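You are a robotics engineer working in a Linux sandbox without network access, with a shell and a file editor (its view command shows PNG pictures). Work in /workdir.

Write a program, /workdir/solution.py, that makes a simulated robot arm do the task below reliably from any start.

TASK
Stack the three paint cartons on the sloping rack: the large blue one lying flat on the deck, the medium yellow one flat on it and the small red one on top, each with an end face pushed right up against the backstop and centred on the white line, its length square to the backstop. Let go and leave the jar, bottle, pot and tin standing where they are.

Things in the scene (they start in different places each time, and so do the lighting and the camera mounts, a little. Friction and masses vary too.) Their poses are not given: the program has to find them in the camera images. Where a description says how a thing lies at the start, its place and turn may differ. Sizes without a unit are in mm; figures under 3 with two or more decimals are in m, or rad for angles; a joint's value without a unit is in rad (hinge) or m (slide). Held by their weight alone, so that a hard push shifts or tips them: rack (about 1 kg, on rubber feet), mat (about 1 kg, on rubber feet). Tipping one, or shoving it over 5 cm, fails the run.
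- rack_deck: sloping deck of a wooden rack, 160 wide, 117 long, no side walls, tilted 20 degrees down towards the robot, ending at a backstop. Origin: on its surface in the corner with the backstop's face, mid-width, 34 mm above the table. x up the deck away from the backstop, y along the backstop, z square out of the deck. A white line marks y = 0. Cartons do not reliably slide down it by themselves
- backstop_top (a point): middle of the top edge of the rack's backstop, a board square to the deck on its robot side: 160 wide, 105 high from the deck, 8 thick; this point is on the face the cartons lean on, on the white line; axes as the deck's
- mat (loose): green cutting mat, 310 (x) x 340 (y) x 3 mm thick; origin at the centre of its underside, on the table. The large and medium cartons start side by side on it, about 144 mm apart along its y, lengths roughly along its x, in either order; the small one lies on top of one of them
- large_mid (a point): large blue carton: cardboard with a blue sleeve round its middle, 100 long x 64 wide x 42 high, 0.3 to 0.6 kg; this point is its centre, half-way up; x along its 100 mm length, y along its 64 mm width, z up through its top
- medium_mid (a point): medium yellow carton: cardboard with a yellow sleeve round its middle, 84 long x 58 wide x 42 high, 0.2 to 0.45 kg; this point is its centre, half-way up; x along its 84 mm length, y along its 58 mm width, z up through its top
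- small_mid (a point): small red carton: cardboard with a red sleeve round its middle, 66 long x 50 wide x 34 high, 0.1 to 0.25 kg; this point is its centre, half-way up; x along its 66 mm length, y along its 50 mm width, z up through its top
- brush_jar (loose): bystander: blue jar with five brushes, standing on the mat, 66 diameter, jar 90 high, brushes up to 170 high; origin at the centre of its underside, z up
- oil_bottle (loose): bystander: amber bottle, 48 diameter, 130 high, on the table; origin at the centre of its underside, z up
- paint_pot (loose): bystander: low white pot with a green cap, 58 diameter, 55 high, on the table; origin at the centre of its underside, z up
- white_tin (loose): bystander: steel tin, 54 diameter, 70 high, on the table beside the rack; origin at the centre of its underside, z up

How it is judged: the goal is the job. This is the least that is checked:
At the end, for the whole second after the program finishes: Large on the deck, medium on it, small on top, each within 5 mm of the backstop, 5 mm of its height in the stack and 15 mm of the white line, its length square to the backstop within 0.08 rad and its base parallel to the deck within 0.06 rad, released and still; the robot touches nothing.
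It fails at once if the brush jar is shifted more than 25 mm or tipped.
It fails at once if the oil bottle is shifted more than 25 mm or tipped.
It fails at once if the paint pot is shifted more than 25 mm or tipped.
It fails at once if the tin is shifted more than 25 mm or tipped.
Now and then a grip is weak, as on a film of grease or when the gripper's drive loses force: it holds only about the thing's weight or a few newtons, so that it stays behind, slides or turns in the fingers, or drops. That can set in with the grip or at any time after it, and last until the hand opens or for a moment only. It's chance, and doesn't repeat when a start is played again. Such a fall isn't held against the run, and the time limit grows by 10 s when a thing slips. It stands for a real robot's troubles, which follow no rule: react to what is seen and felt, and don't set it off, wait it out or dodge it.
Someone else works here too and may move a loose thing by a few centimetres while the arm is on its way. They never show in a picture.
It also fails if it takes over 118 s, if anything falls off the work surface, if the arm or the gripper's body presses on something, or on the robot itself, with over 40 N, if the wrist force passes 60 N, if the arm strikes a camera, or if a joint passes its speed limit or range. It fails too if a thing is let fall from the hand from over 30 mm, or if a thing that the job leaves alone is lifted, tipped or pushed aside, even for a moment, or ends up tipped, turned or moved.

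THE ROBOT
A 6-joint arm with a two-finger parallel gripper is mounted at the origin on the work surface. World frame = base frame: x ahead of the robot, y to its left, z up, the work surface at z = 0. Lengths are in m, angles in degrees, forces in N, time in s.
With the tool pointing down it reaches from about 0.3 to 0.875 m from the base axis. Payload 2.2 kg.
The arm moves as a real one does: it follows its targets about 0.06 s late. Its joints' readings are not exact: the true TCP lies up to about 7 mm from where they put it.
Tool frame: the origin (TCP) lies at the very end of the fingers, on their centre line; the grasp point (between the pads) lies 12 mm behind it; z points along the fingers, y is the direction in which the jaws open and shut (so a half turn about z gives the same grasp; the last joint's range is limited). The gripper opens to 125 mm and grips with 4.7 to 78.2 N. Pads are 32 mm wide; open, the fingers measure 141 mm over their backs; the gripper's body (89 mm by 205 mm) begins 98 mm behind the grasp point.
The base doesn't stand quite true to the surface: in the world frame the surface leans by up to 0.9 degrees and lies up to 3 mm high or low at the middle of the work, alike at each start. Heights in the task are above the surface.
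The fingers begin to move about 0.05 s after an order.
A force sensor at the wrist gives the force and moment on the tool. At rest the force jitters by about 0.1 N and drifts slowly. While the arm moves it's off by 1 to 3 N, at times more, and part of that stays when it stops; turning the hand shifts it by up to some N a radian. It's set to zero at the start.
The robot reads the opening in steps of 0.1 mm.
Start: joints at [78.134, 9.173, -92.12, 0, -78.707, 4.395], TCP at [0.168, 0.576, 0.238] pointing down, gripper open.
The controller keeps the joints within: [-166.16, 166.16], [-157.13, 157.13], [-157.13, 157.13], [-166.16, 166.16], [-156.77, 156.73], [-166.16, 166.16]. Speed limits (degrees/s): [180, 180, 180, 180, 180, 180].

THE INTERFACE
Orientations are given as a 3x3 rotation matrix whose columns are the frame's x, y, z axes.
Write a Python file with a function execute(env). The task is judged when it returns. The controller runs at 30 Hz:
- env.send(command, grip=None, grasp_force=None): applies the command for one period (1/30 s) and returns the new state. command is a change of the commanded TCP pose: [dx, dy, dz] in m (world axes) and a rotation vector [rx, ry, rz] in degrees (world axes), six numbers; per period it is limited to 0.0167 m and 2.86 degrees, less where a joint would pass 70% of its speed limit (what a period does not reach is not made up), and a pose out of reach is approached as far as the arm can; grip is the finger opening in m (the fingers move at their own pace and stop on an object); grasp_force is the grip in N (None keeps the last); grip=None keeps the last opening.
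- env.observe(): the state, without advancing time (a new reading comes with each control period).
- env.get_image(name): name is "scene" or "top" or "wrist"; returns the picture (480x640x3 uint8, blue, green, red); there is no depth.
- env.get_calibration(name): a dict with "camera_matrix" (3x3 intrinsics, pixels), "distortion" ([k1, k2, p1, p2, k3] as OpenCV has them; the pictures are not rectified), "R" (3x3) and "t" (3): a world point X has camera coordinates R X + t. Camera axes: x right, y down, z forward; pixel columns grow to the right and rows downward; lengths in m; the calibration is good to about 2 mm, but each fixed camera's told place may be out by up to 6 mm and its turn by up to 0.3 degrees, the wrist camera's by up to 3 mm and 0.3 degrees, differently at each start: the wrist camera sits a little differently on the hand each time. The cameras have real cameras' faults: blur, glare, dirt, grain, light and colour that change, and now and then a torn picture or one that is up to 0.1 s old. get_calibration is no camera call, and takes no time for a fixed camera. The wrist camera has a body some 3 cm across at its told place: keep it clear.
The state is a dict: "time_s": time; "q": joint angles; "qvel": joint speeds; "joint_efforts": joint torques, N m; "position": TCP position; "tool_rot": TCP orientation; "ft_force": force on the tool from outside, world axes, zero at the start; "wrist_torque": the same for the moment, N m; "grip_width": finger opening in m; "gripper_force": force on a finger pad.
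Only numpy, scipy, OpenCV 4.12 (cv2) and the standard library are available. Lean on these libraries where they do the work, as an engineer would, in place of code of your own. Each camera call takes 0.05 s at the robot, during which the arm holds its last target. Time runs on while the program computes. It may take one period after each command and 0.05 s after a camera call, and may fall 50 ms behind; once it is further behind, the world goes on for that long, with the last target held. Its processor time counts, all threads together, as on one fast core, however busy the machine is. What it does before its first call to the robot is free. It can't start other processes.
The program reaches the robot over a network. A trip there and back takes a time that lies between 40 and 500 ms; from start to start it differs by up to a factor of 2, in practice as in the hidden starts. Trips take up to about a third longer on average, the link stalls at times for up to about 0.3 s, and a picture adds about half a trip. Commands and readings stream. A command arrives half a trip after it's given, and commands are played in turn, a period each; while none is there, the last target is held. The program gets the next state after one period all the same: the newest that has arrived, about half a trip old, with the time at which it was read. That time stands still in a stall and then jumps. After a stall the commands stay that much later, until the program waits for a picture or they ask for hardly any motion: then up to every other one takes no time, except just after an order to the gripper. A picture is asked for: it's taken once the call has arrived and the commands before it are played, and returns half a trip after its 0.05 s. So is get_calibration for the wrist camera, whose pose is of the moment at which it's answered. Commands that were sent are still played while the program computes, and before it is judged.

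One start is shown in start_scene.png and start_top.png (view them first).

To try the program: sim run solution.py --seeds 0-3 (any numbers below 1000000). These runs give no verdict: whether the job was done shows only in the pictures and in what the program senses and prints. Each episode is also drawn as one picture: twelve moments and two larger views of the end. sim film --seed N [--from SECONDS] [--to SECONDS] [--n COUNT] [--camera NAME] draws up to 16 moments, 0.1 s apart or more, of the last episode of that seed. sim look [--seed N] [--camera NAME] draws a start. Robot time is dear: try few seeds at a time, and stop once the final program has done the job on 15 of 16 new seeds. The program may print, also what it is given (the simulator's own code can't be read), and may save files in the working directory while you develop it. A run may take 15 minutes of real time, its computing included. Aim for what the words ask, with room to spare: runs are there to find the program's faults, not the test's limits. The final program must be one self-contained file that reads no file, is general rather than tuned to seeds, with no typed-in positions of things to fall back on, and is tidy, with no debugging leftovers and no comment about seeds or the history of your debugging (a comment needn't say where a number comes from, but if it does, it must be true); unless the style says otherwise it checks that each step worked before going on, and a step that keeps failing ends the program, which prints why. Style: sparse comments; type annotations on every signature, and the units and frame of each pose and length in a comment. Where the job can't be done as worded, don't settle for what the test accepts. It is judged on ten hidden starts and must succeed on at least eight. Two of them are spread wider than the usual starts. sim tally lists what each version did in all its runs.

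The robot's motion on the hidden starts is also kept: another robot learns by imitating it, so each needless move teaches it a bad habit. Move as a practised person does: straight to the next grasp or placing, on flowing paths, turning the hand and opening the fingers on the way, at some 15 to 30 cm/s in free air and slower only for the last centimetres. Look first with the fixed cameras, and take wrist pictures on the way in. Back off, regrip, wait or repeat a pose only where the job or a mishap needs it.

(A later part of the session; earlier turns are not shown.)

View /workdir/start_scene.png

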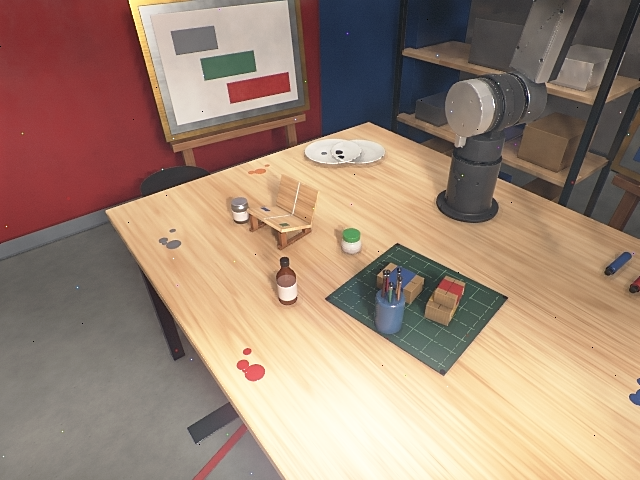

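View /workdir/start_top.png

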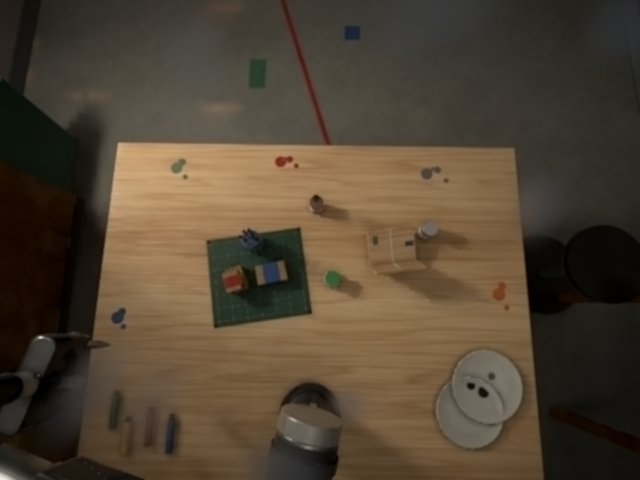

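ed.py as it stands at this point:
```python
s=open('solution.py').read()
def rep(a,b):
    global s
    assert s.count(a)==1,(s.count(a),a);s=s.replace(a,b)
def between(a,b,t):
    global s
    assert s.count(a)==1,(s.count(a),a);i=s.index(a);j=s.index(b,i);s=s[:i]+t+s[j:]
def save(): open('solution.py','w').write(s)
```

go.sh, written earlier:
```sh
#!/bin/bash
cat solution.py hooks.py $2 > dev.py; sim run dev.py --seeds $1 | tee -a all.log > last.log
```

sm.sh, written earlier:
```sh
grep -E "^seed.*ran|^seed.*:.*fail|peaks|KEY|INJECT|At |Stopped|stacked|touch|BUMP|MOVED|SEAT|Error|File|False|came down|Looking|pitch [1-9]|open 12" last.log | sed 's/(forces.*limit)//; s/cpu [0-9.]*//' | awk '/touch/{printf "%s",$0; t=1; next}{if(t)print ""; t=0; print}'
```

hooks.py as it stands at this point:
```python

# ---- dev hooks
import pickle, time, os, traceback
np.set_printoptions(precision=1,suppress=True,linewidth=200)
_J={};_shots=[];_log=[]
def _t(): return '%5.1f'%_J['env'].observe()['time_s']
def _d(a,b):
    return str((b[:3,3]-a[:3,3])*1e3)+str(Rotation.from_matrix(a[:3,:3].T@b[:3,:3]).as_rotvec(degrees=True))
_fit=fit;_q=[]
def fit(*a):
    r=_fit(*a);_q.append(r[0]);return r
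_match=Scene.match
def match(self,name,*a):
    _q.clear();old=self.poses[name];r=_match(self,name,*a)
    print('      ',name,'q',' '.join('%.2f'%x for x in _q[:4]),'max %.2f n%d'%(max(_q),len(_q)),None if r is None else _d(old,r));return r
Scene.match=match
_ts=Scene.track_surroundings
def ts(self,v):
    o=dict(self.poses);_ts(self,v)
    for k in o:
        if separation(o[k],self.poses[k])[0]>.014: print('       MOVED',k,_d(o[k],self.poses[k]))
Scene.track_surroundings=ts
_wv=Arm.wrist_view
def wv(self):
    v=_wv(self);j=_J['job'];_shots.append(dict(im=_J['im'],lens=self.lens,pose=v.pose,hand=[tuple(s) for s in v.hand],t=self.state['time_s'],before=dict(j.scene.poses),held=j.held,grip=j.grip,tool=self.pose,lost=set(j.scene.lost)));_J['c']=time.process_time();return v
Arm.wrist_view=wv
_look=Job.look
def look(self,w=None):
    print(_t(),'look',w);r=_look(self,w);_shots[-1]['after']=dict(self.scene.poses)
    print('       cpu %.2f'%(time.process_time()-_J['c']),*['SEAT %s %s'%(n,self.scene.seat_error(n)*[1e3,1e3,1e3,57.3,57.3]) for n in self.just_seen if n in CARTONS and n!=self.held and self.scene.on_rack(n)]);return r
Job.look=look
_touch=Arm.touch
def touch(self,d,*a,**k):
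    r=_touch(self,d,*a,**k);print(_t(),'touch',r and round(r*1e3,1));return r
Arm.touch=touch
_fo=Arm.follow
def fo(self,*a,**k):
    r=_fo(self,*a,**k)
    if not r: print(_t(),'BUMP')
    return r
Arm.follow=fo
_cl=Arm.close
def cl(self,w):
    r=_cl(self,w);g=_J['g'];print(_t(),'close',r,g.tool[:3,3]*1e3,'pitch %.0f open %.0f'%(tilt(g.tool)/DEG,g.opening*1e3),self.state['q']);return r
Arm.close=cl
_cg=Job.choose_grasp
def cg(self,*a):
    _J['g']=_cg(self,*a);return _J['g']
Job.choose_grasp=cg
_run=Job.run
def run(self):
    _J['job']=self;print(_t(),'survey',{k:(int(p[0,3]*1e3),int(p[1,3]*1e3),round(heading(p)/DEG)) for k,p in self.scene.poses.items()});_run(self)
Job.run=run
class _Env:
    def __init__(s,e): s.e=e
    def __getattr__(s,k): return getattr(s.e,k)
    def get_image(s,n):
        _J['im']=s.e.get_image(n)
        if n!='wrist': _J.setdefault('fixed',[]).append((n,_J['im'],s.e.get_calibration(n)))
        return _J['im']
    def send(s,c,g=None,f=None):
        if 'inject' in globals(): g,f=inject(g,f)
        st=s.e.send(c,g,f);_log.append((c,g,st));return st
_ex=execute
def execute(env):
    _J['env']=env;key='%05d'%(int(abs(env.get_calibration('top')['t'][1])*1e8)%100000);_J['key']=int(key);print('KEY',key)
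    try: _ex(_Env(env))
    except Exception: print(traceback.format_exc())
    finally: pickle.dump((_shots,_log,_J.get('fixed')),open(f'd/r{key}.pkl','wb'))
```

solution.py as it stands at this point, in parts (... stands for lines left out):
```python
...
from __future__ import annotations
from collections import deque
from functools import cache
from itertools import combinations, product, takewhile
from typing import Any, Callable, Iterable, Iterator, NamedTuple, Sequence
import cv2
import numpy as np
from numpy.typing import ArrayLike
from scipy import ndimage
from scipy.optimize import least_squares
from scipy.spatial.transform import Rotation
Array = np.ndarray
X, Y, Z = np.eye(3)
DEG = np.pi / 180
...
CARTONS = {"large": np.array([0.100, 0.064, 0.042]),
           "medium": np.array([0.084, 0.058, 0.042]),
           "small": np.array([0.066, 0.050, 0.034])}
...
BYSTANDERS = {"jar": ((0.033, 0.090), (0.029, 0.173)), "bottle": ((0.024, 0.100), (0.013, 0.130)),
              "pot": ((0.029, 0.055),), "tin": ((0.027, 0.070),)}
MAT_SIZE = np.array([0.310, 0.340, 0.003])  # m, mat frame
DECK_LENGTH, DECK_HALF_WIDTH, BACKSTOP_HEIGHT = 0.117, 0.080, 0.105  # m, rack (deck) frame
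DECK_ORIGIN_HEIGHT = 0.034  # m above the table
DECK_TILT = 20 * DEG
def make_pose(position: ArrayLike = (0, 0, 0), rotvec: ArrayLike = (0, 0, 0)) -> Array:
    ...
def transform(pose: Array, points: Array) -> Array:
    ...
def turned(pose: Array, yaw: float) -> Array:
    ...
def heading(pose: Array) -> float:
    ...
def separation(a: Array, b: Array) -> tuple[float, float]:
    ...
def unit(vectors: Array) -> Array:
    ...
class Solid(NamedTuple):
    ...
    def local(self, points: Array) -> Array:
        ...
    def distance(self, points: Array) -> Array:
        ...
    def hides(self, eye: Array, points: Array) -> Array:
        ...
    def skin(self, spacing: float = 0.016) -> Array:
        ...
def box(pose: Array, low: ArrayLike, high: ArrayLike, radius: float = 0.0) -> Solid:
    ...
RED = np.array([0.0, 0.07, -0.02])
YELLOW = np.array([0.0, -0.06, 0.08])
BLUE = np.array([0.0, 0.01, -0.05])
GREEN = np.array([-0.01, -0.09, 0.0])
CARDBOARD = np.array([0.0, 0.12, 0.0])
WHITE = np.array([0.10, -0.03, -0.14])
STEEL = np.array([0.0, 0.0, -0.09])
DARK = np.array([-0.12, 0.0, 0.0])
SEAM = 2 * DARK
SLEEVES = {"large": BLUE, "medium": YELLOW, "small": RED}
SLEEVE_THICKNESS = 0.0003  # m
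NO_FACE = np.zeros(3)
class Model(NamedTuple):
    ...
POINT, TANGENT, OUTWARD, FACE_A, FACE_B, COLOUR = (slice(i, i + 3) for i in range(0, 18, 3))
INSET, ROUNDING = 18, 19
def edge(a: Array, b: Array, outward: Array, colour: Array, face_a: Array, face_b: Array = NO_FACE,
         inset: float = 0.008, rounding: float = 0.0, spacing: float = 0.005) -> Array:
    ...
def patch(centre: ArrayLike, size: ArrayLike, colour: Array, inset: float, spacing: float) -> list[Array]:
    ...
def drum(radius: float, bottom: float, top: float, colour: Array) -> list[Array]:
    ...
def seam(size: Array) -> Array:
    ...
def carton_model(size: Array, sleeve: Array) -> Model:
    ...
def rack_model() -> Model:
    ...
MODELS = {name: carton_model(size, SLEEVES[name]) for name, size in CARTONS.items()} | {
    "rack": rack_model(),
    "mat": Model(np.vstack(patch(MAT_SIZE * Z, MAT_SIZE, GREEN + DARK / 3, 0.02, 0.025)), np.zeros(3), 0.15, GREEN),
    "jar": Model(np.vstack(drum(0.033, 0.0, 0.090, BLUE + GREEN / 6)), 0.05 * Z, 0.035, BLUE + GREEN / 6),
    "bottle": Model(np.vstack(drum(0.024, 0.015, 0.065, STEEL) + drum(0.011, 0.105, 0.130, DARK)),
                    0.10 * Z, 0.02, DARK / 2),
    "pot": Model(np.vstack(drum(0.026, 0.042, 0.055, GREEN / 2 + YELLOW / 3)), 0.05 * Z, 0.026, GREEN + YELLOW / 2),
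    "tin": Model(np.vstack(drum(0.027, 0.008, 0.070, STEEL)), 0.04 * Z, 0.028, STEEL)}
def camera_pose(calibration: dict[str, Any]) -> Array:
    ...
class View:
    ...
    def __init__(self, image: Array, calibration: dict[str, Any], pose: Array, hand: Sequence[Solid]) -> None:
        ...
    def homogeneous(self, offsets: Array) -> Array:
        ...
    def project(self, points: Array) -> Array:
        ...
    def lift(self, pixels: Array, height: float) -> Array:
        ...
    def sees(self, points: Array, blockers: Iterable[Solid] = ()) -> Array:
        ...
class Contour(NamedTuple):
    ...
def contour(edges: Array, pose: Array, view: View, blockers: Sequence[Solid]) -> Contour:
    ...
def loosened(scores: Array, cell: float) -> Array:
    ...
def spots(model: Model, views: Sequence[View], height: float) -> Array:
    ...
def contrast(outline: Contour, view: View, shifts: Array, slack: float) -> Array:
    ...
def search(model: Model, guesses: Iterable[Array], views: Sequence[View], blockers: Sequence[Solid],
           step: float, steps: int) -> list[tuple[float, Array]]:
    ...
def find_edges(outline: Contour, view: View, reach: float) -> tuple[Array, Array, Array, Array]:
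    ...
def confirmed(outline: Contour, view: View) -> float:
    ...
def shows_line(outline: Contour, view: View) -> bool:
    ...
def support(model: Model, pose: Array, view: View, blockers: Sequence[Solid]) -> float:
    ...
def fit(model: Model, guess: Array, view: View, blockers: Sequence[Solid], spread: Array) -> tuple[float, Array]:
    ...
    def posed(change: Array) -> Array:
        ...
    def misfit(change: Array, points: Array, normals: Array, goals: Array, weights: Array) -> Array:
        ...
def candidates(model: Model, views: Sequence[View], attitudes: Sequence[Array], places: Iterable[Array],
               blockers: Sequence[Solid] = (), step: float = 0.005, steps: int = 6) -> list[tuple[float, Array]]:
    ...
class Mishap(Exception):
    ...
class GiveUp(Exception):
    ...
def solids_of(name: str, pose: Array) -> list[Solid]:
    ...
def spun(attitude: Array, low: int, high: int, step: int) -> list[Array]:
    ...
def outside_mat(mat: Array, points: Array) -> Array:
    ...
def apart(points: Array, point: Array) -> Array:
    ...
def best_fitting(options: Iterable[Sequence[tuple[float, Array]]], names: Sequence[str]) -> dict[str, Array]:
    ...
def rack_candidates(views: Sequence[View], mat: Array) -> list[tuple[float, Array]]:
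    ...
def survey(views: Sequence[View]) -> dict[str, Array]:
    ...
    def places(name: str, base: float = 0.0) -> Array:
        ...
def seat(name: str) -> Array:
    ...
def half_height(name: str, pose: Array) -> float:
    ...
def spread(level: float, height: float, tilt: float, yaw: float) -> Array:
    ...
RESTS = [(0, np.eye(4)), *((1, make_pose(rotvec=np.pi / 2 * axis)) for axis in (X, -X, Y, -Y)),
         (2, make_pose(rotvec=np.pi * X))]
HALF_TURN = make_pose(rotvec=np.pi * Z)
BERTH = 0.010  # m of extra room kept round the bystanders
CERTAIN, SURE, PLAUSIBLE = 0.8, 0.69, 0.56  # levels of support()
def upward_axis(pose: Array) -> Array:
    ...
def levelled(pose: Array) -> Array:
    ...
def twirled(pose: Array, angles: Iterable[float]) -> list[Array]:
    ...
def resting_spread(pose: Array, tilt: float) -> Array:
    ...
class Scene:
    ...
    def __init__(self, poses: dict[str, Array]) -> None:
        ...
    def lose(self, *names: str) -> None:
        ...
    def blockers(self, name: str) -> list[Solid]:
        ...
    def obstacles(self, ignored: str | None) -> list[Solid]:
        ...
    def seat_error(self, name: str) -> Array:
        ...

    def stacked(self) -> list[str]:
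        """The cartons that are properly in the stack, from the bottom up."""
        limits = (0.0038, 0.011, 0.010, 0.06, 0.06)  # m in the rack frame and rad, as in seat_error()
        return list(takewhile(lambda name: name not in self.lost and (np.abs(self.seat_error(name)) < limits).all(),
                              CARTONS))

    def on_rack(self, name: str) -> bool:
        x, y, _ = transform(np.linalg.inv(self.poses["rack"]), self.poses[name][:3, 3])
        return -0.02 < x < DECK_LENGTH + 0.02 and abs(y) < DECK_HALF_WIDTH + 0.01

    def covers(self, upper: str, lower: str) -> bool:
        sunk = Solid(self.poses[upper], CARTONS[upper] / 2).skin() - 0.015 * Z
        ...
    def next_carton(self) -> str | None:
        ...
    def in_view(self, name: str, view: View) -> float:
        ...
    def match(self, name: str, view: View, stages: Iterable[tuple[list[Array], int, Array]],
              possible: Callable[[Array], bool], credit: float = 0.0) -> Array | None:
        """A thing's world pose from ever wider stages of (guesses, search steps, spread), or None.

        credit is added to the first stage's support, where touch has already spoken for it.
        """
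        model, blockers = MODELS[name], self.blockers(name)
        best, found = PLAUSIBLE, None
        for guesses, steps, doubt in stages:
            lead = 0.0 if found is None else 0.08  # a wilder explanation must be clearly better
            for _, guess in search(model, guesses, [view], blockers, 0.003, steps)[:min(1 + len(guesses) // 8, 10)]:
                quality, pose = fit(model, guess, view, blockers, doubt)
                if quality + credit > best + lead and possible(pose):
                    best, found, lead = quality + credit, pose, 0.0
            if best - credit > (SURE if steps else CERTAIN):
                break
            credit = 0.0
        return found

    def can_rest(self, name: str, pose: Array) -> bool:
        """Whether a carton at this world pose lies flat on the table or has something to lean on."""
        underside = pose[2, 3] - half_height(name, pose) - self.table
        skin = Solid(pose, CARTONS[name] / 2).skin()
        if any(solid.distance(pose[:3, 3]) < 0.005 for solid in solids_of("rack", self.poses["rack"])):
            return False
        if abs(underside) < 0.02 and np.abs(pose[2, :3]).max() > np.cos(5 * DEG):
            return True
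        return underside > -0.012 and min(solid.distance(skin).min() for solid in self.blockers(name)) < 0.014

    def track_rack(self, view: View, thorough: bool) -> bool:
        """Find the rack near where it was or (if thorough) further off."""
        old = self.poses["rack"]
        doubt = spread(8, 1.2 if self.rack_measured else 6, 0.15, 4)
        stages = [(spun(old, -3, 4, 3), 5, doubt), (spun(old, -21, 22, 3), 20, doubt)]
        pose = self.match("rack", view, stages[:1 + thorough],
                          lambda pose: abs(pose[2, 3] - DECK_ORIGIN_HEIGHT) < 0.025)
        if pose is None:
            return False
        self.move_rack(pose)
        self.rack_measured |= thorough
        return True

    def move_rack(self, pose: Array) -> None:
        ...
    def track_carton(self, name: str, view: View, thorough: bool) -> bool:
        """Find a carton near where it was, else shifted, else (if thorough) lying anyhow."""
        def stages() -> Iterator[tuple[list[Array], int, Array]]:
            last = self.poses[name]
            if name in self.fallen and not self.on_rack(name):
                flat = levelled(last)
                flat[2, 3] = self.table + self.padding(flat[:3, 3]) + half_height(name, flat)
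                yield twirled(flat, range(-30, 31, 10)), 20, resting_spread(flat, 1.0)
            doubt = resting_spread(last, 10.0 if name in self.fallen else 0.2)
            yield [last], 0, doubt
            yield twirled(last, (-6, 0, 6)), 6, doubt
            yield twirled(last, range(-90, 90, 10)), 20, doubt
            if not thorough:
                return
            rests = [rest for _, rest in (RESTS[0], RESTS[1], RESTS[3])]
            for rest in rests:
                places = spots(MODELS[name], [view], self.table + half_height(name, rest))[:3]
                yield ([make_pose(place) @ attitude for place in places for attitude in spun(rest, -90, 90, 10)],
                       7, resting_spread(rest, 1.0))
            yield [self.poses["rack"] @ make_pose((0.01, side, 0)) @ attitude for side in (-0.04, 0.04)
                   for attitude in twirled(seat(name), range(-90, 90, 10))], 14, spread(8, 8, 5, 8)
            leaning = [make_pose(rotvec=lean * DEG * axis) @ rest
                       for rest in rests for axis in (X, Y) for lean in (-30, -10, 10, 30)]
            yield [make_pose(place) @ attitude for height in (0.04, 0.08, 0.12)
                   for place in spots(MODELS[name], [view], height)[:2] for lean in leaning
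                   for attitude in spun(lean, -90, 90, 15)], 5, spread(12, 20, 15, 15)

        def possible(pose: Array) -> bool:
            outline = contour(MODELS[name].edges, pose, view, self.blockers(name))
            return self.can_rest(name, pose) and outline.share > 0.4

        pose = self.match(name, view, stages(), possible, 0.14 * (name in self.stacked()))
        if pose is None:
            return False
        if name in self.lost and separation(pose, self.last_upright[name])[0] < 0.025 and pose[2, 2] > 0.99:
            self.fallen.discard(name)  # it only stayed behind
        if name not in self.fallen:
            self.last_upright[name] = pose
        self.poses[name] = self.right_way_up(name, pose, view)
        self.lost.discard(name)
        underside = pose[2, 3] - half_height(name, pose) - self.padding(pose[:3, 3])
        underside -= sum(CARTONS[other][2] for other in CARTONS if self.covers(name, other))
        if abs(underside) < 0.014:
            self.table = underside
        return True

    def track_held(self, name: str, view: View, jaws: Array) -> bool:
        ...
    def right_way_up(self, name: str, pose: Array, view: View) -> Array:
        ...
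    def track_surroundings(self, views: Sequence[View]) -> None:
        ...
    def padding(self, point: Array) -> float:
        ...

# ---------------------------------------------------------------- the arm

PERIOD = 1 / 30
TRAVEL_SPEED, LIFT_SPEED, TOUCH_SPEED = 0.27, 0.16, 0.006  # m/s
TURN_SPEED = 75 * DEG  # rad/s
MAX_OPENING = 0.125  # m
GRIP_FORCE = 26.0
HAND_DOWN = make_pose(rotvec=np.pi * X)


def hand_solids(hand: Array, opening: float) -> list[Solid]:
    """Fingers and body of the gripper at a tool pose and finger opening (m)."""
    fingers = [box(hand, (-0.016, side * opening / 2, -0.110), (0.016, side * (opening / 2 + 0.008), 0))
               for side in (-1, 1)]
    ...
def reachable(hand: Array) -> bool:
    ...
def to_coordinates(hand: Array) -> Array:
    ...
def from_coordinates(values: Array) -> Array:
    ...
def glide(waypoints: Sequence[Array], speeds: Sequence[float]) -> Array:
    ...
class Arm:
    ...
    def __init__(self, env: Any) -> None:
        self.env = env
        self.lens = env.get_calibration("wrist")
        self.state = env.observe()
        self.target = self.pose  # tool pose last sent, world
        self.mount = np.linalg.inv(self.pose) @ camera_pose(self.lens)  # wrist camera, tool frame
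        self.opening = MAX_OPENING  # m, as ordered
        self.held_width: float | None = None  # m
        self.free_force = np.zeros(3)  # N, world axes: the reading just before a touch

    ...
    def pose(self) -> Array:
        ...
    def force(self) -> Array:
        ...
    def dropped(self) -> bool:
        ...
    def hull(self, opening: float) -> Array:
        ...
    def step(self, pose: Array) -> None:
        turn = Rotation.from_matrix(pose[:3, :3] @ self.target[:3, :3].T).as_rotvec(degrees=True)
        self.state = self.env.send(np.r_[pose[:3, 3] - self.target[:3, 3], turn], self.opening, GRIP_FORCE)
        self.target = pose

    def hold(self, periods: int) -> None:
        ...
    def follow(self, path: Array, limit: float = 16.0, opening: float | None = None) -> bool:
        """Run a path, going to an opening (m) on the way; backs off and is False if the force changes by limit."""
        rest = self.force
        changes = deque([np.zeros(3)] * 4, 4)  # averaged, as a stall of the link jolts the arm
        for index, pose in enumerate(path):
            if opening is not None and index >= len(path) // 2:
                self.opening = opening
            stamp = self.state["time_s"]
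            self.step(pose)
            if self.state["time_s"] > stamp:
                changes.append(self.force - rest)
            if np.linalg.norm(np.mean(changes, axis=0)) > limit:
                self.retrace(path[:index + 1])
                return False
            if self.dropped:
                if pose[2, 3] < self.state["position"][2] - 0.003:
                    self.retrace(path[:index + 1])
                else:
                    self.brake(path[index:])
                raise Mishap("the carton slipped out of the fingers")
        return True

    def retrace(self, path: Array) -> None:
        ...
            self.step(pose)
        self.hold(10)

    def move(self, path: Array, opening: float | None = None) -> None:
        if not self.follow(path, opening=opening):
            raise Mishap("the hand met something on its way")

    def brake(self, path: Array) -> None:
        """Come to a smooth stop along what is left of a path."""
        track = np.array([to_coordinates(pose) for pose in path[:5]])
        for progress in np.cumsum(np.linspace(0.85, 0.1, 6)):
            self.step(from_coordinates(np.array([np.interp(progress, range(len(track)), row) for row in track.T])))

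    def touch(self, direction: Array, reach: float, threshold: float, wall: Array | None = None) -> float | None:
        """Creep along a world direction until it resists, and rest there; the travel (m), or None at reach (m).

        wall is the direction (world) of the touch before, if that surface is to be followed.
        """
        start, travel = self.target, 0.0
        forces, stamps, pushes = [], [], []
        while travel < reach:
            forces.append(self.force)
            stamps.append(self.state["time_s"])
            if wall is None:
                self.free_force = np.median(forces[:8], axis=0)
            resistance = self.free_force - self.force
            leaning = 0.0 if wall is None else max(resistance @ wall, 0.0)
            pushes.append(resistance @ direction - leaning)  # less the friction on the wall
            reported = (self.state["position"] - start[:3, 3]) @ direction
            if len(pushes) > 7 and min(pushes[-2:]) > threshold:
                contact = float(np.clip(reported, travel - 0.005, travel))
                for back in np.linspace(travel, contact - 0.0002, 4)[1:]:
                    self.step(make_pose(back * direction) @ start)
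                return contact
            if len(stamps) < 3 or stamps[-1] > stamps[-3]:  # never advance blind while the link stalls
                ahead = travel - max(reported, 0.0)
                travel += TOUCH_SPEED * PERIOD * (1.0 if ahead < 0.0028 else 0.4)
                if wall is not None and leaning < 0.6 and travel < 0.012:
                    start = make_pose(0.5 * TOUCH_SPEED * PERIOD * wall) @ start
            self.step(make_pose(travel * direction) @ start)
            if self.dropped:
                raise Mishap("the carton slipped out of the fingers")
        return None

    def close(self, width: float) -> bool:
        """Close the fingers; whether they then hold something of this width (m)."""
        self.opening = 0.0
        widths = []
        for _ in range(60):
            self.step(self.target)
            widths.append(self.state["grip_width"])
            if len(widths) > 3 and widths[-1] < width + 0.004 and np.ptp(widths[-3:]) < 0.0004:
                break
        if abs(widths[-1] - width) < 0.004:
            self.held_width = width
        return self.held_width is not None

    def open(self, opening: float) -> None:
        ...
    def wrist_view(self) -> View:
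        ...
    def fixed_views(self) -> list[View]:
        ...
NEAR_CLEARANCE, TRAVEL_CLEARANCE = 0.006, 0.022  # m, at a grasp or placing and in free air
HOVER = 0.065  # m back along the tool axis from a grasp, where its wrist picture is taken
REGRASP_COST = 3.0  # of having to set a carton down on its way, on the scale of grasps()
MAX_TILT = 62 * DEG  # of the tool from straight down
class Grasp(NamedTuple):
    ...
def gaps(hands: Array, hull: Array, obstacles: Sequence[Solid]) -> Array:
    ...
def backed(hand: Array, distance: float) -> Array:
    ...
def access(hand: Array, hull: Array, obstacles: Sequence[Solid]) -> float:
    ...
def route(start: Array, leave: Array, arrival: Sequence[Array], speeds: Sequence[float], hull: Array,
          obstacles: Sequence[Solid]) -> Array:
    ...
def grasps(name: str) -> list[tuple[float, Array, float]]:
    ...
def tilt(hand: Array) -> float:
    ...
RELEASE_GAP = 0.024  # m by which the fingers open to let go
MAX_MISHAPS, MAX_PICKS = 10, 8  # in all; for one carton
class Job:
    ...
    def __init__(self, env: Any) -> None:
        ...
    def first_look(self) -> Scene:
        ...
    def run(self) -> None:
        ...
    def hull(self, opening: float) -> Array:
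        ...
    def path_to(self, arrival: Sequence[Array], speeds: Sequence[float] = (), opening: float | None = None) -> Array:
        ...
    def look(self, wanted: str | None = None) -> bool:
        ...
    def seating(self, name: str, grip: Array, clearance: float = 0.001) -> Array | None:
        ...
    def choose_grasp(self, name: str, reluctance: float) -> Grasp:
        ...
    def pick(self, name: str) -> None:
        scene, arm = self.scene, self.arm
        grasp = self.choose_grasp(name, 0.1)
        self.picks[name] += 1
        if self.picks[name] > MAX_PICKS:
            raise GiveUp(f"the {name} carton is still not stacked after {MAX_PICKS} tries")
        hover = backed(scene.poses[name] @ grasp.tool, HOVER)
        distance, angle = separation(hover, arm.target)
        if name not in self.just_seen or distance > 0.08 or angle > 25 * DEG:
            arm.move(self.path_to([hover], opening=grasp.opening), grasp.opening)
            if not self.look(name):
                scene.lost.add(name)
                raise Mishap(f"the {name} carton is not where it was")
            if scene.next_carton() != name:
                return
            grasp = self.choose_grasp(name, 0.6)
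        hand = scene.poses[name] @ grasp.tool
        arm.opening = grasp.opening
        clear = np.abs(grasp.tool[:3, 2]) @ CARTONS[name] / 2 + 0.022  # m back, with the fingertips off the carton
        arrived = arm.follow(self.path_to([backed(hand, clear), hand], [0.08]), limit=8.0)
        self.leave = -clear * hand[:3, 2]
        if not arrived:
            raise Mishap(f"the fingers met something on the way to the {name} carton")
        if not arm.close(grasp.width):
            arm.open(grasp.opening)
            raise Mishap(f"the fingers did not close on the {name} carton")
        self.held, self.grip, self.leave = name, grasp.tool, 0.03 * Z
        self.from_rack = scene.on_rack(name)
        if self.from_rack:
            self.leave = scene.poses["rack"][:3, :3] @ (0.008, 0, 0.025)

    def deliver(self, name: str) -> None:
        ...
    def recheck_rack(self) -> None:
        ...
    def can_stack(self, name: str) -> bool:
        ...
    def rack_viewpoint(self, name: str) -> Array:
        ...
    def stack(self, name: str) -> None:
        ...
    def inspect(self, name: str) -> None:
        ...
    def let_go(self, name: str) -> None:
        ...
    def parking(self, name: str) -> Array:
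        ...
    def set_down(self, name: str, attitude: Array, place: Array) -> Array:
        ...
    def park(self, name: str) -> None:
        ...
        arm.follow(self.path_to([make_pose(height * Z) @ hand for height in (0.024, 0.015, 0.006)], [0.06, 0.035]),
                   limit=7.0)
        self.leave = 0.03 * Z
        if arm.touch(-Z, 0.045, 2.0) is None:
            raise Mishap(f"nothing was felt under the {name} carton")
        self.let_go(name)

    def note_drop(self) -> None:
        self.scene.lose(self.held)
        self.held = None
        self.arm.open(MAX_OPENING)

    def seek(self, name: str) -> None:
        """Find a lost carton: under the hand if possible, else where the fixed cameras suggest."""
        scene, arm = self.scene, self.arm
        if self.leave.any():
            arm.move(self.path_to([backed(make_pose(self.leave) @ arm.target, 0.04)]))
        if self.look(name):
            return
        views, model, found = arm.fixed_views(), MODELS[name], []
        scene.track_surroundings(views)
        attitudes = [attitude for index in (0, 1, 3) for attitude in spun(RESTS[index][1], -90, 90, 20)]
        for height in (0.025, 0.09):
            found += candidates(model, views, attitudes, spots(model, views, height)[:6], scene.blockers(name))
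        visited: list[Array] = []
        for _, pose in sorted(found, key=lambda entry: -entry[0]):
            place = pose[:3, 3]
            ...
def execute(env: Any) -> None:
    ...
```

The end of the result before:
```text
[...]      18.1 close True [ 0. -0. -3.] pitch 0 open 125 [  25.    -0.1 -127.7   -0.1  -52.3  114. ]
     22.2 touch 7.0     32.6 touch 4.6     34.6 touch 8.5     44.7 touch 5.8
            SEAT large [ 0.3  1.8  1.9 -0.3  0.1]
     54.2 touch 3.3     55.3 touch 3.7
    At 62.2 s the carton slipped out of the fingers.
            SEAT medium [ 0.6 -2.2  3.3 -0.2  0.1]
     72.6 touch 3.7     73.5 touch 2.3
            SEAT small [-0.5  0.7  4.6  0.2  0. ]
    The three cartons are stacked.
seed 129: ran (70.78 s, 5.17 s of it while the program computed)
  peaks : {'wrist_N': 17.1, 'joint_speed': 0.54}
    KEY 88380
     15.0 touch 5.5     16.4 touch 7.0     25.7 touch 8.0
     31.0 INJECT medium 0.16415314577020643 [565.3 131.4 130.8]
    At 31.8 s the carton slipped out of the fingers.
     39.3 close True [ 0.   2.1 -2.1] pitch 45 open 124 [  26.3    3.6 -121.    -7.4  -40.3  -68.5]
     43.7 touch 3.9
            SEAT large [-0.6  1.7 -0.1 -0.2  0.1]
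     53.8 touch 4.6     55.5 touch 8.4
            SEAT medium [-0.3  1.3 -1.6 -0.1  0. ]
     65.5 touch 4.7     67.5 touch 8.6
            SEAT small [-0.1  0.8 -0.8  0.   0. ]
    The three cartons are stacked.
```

```bash
cd /workdir; python3 - <<'E'
from ed import *
rep("""        if any(solid.distance(pose[:3, 3]) < 0.005 for solid in solids_of("rack", self.poses["rack"])):
""","""        if name in self.fallen and any(solid.distance(pose[:3, 3]) < 0.005 for solid in self.blockers(name)):
""")
rep("""            outline = contour(MODELS[name].edges, pose, view, self.blockers(name))
            return self.can_rest(name, pose) and outline.share > 0.4
""","""            model, blockers = MODELS[name], self.blockers(name)
            expected = separation(pose, self.poses[name])[0] < 0.06
            return (self.can_rest(name, pose) and contour(model.edges, pose, view, blockers).share > 0.4
                    and (expected or support(model, pose, view, blockers) > SURE))
""")
between("        doubt = spread(8, 1.2 if","        if pose is None:","""        doubt = spread(8, 2 if self.rack_measured else 6, 0.15, 4)
        stages = [([old], 1, spread(3, 1.2, 0.1, 0.25))] if self.rack_measured else []
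        stages.append((spun(old, -3, 4, 3), 5, doubt))
        if thorough:
            stages.append((spun(old, -21, 22, 3), 20, doubt))
        pose = self.match("rack", view, stages, lambda pose: abs(pose[2, 3] - DECK_ORIGIN_HEIGHT) < 0.025)
""")
rep("(SURE if steps else CERTAIN)","(SURE if steps > 1 else CERTAIN)")
between("        limits = (0.0038","    def on_rack","""        high = np.array([0.0038, 0.011, 0.010, 0.06, 0.06])  # m in the rack frame and rad, as in seat_error()
        low = np.r_[-0.008, -high[1:]]

        def seated(name: str) -> bool:
            error = self.seat_error(name)
            return name not in self.lost and bool(((low < error) & (error < high)).all())

        return list(takewhile(seated, CARTONS))

""")
rep("GRIP_FORCE = 26.0\n","""# Firm enough to carry each carton, yet light enough that it slides in the fingers if it jams.
GRIP_FORCES = {"large": 23.0, "medium": 21.0, "small": 18.0}
""")
rep("self.opening, GRIP_FORCE)","self.opening, self.grip_force)")
rep("        self.held_width: float | None","        self.grip_force = min(GRIP_FORCES.values())\n        self.held_width: float | None")
rep("def close(self, width: float)","def close(self, width: float, force: float)")
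rep("        self.opening = 0.0\n","        self.opening, self.grip_force = 0.0, force\n")
rep("arm.close(grasp.width)","arm.close(grasp.width, GRIP_FORCES[name])")
save()
E
sed -i 's/def cl(self,w):/def cl(self,*w):/; s/r=_cl(self,w)/r=_cl(self,*w)/' hooks.py
./go.sh 103 inj.py; sh sm.sh
```

```text
seed 103: ran (72.3 s, 3.88 s of it while the program computed)
  peaks : {'wrist_N': 20.52, 'joint_speed': 0.44}
    KEY 13855
     12.2 touch 3.7     23.7 touch 6.9     26.1 touch 9.8
     35.1 INJECT medium 0.1345146077521162 [609.1  83.8 143.3]
    At 35.9 s the carton slipped out of the fingers.
     41.9 close True [-2.1 -0.  -7.7] pitch 15 open 86 [  15.2   22.4 -104.9  -15.2  -58.2  -61.6]
    At 43.1 s the carton slipped out of the fingers.
            SEAT large [-0.9 -0.4 -0.5  0.3  0.1]
     54.0 touch 7.4     55.9 touch 9.5
            SEAT medium [-0.2 -0.6  0.8  0.2  0.1]
     66.4 touch 6.3     68.8 touch 9.2
            SEAT small [0.1 0.4 0.3 0.  0. ]
    The three cartons are stacked.
```

```bash
cd /workdir; python3 - <<'E'
import ast,re
s=open('solution.py').read();t=ast.parse(s)
for n in ast.walk(t):
    if isinstance(n,ast.FunctionDef):
        if n.returns is None or any(a.annotation is None and a.arg!='self' for a in n.args.args): print('annot',n.name)
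        if len(re.findall(r'\b'+n.name+r'\b',s))<2: print('unused',n.name)
    if isinstance(n,ast.alias) and len(re.findall(r'\b'+(n.asname or n.name)+r'\b',s))<2: print('import',n.name)
    if isinstance(n,ast.Name) and isinstance(n.ctx,ast.Store) and len(re.findall(r'\b'+n.id+r'\b',s))<2: print('var',n.id)
print(len(s.splitlines()),max(map(len,s.splitlines())))
E
md5sum solution.py; sim run solution.py --seeds 500-507 | sed 's/(forces.*limit)//' | tee f1.log
```

```text
unused execute
import annotations
unused lift
1435 119
86b84571865361ab2855e5a8d418c514  solution.py
seed 500: ran (59.38 s, 2.01 s of it while the program computed)
  peaks : {'wrist_N': 17.54, 'joint_speed': 0.42}
  printed:
    The small carton is seen -0.9 mm from the backstop, 1.2 mm off the line and 0.001 rad off square.
    The three cartons are stacked.
seed 501: ran (45.28 s, 1.82 s of it while the program computed)
  peaks : {'wrist_N': 21.86, 'joint_speed': 0.33}
  printed:
    The small carton is seen -0.4 mm from the backstop, -0.8 mm off the line and -0.007 rad off square.
    The three cartons are stacked.
seed 502: ran (48.55 s, 2.0 s of it while the program computed)
  peaks : {'wrist_N': 19.18, 'joint_speed': 0.63}
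  printed:
    The small carton is seen -0.2 mm from the backstop, 1.2 mm off the line and 0.013 rad off square.
    The three cartons are stacked.
seed 503: ran (53.23 s, 2.33 s of it while the program computed)
  peaks : {'wrist_N': 18.49, 'joint_speed': 0.4}
  printed:
    The small carton is seen -0.9 mm from the backstop, 0.5 mm off the line and -0.006 rad off square.
    The three cartons are stacked.
seed 504: stopped at 24.63 s: the force at the wrist passed 60 N (24.63 s, 1.65 s of it while the program computed)
  peaks : {'wrist_N': 61.1, 'joint_speed': 0.29}
seed 505: ran (56.14 s, 2.4 s of it while the program computed)
  peaks : {'wrist_N': 23.8, 'joint_speed': 0.26}
  printed:
    The small carton is seen -0.0 mm from the backstop, 1.7 mm off the line and -0.009 rad off square.
    The three cartons are stacked.
seed 506: ran (49.67 s, 2.3 s of it while the program computed)
  peaks : {'wrist_N': 25.76, 'joint_speed': 0.36}
  printed:
    The small carton is seen -0.8 mm from the backstop, -1.0 mm off the line and -0.008 rad off square.
    The three cartons are stacked.
seed 507: ran (47.32 s, 2.17 s of it while the program computed)
  peaks : {'wrist_N': 24.59, 'joint_speed': 0.47}
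  printed:
    The medium carton is seen -1.2 mm from the backstop, -3.2 mm off the line and 0.004 rad off square.
    The small carton is seen -0.5 mm from the backstop, -1.4 mm off the line and 0.005 rad off square.
    The three cartons are stacked.
seed 500 drawn, picture: /workdir/pics/film_109_500.png
seed 501 drawn, picture: /workdir/pics/film_109_501.png
seed 502 drawn, picture: /workdir/pics/film_109_502.png
seed 503 drawn, picture: /workdir/pics/film_109_503.png
seed 504 drawn, picture: /workdir/pics/film_109_504.png
seed 505 drawn, picture: /workdir/pics/film_109_505.png
seed 506 drawn, picture: /workdir/pics/film_109_506.png
seed 507 drawn, picture: /workdir/pics/film_109_507.png
8 run
```

```bash
cd /workdir; p=$(sim film --seed 504 --from 21.6 --to 24.63 --n 16 --camera wrist | awk '{print $2}'); cp $p pics/a.png
```

View /workdir/pics/a.png

View /workdir/pics/film_109_504.png

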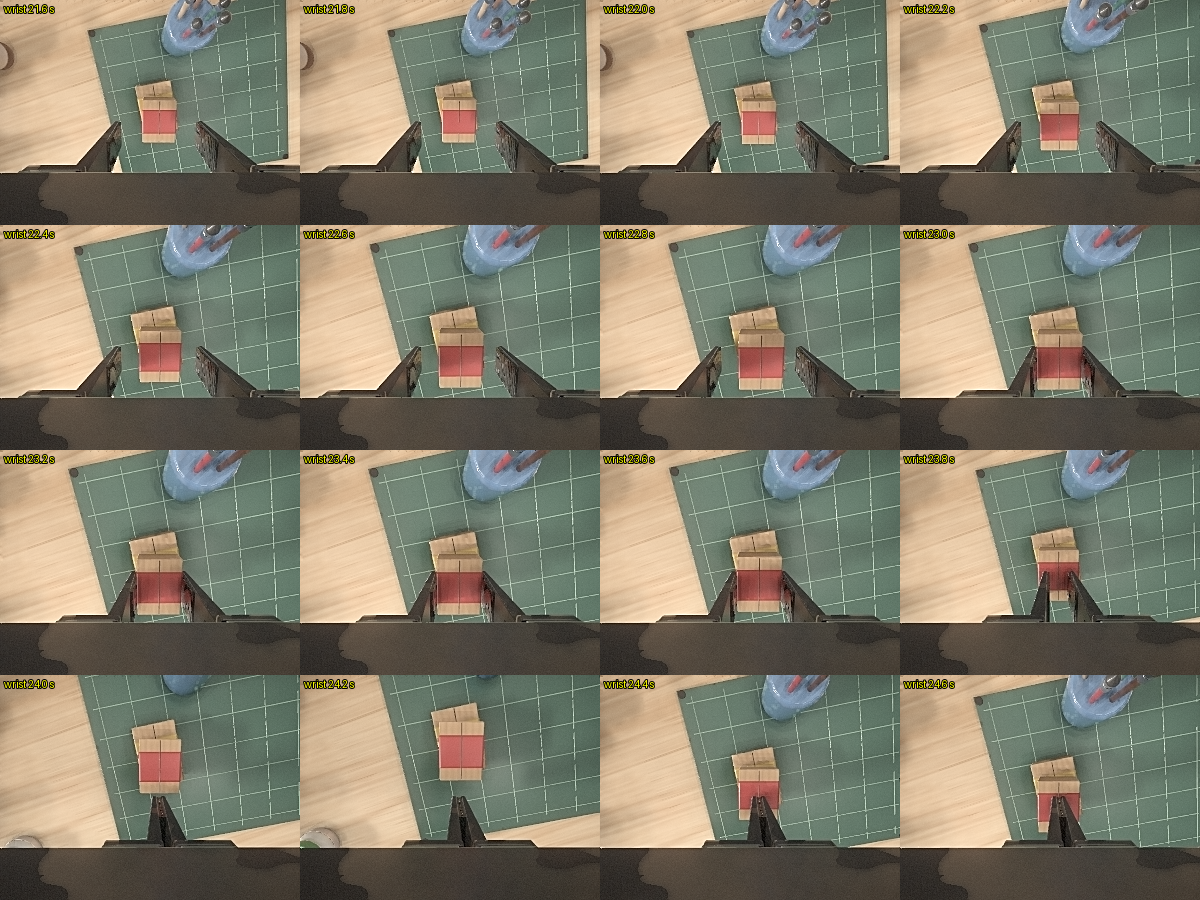

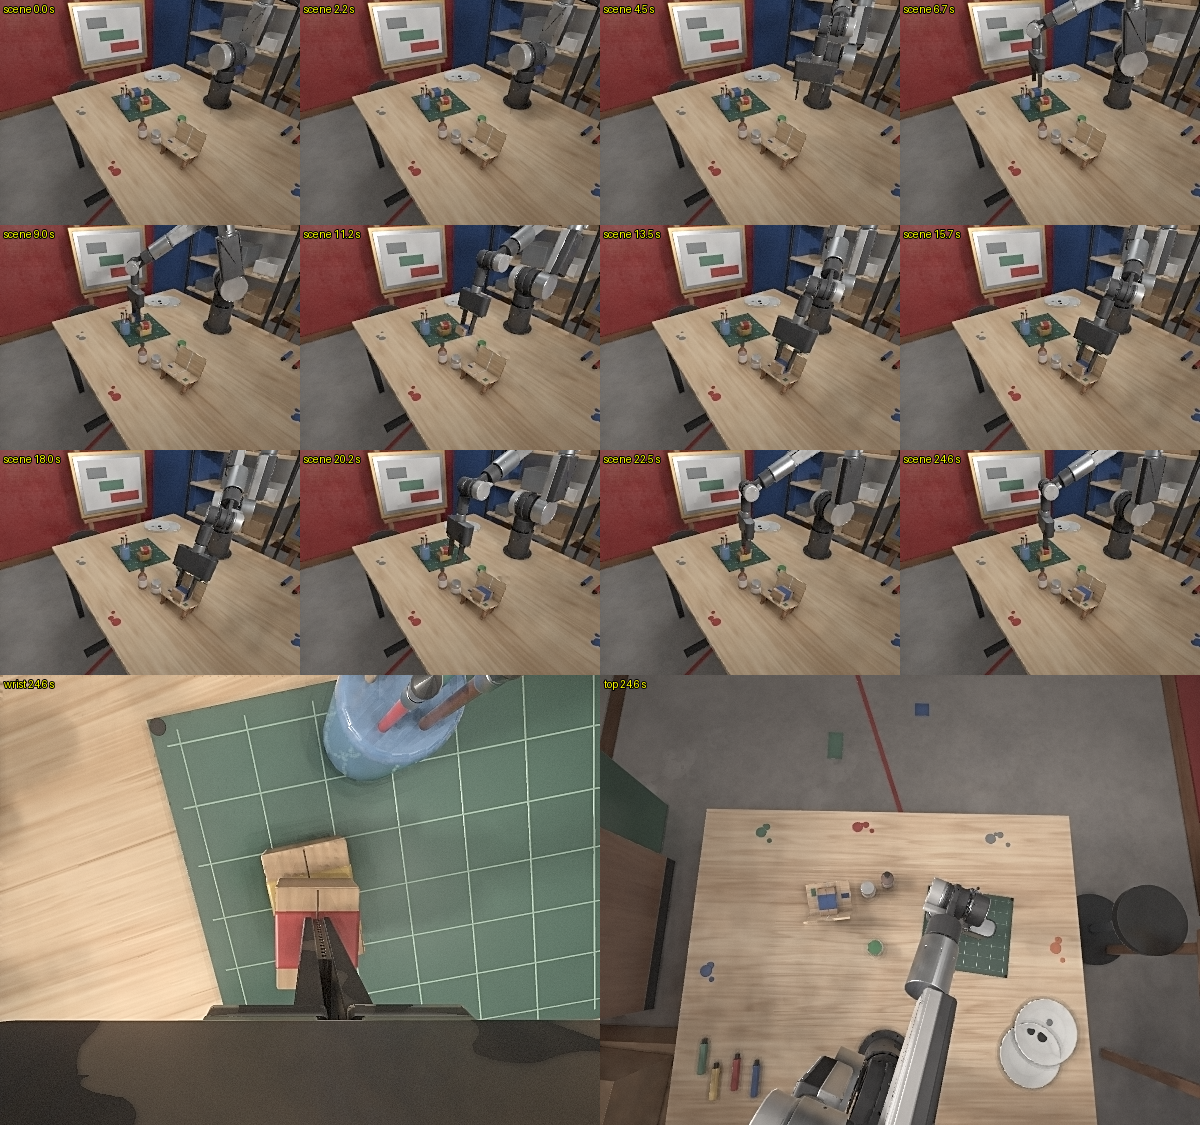

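```bash
cd /workdir; python3 - <<'E'
from ed import *
between("    def lift(","    def sees(","")
rep("""                if pose[2, 3] < self.state["position"][2] - 0.003:
                    self.retrace(path[:index + 1])
                else:
                    self.brake(path[index:])
""","""                self.brake(path[index:])
""")
between("    def brake(","    def touch(",'''    def brake(self, path: Array) -> None:
        """Come to a smooth stop along what is left of a path, undoing any descent that is still on its way."""
        track = np.array([to_coordinates(pose) for pose in path[:5]])
        rise = np.clip(self.state["position"][2] - track[0, 2], 0.0, 0.05)
        for progress, lift in zip(np.cumsum(np.linspace(0.85, 0.1, 6)), np.linspace(rise / 6, rise, 6)):
            values = np.array([np.interp(progress, range(len(track)), row) for row in track.T])
            values[2] = max(values[2], track[0, 2] + lift)
            self.step(from_coordinates(values))

''')
between("    def note_drop","    def seek(",'''    def note_drop(self) -> None:
        """Open the empty fingers, after rising if they lack the room."""
        arm, hull, obstacles = self.arm, self.arm.hull(MAX_OPENING), self.scene.obstacles(None)
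        self.scene.lose(self.held)
        self.held = arm.held_width = None
        obstacles = [solid for solid in obstacles if solid.distance(arm.target[:3, 3]) > 0]
        for rise in np.arange(0.0, 0.2, 0.025):
            hand = make_pose(rise * Z) @ arm.target
            if hand[2, 3] > self.scene.table + 0.06 and gaps(hand[None], hull, obstacles).min() > NEAR_CLEARANCE:
                break
        if rise:
            arm.follow(glide([arm.target, hand], [LIFT_SPEED]), limit=np.inf)
        arm.open(MAX_OPENING)

''')
save()
E
cat > inj2.py <<'E'

_I=dict(done=0)
def inject(g,f):
    j=_J.get('job')
    if not j: return g,f
    if j.held=='small' and not _I['done'] and apart(j.arm.target[:3,3],j.scene.poses['small'][:3,3])>=(0 if _J['key']%2 else .05): _I['done']=1;print(_t(),'INJECT',_J['key']%2)
    if 0<_I['done']<(14 if _J['key']%2 else 8):
        _I['done']+=1;return .054,f
    return g,f
E
./go.sh 504 inj2.py; sh sm.sh; grep -q Error last.log || { ./go.sh 130-132 inj2.py; sh sm.sh; }
```

```text
seed 504: ran (54.27 s, 2.6 s of it while the program computed)
  peaks : {'wrist_N': 18.43, 'joint_speed': 0.29}
    KEY 09238
     15.8 touch 6.6     17.5 touch 7.2
     23.3 INJECT 0
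    At 24.2 s the carton slipped out of the fingers.
            SEAT large [0.2 0.6 1.2 0.5 0.1]
     35.3 touch 7.1     37.5 touch 10.3
            SEAT medium [-0.6  1.3  1.2  0.3  0.1]
     48.9 touch 6.9     51.0 touch 9.2
            SEAT small [-0.4  0.2  0.  -0.   0. ]
    The three cartons are stacked.
seed 130: ran (103.89 s, 7.72 s of it while the program computed)
  peaks : {'wrist_N': 21.94, 'joint_speed': 0.61}
    KEY 90004
     13.9 touch 3.1     15.2 touch 5.4
     20.5 INJECT 0
    At 21.7 s the carton slipped out of the fingers.
            SEAT large [-0.5  0.4  0.9  0.   0.1]
     31.9 touch 3.9     33.1 touch 5.0
    At 33.6 s there is no room to grasp the small carton.
     47.5 close True [-0. -0. -1.] pitch 180 open 106 [  19.2  -15.1 -141.7   -2.3  -52.6  -15.2]
     50.7 touch 0.6
     55.2 close True [-0.   0.7 -0.7] pitch 135 open 106 [ -39.5    9.2 -129.6   47.9  -66.5 -136.8]
     61.4 touch 6.5
     69.2 close True [-0.  -0.9  0.5] pitch 60 open 106 [  22.8   13.7 -120.5  -22.5  -69.1  -31.9]
     77.0 touch 5.0
     82.5 close True [-0.   0.7  0.7] pitch 45 open 106 [ -39.8   10.5 -126.8   47.5  -67.3 -135.8]
     88.6 touch 6.5
            SEAT medium [-0.7 -0.3  1.1  0.1  0. ]
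     99.1 touch 5.1    100.6 touch 5.5
            SEAT small [ 0.4  1.6  1.7 -0.1  0. ]
    The three cartons are stacked.
seed 131: ran (54.18 s, 5.91 s of it while the program computed)
  peaks : {'wrist_N': 41.77, 'joint_speed': 0.35}
    KEY 13265
     12.6 touch 7.0     14.6 touch 8.8
     19.7 INJECT 1
    At 20.9 s the carton slipped out of the fingers.
     28.1 close False [-12.  -0.  -4.] pitch 0 open 90 [  30.3   13.1 -107.9   -0.2  -52.6   30.9]
    At 28.7 s the fingers did not close on the small carton.
     32.5 close False [ 1.  -0.  -3.9] pitch 15 open 90 [  33.7    8.  -115.9   -9.2  -43.    39.9]
    At 33.1 s the fingers did not close on the small carton.
     36.6 close False [-12.  -0.  -4.] pitch 0 open 90 [  28.9   14.4 -105.6    3.1  -56.4   27.2]
    At 37.3 s the fingers did not close on the small carton.
     40.9 close False [ 0. -0. -4.] pitch 0 open 90 [  33.1    8.9 -112.7   -7.3  -47.7   37.7]
    At 41.4 s the fingers did not close on the small carton.
     44.9 close False [ 0. -0. -4.] pitch 0 open 90 [  30.7   13.7 -106.    -1.3  -54.8   31.2]
    At 45.5 s the fingers did not close on the small carton.
     52.0 close False [ 0. -0. -4.] pitch 0 open 90 [  34.1    6.8 -117.5   -9.9  -41.3   41.4]
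    At 52.6 s the fingers did not close on the small carton.
    Stopped: the small carton is still not stacked after 8 tries.
seed 132: ran (61.55 s, 7.3 s of it while the program computed)
  peaks : {'wrist_N': 20.04, 'joint_speed': 0.46}
    KEY 05297
     14.8 touch 4.6     16.2 touch 7.5
     21.0 INJECT 1
    At 22.1 s the carton slipped out of the fingers.
     36.8 touch -2.6
            SEAT large [0.  0.  0.7 0.7 0.1]
     45.8 touch 4.4     47.3 touch 6.9
            SEAT medium [-0.5  0.7 -2.4 -0.   0. ]
     56.9 touch 3.7     58.3 touch 5.3
            SEAT small [-0.5  0.8  0.  -0.6  0. ]
    The three cartons are stacked.
```

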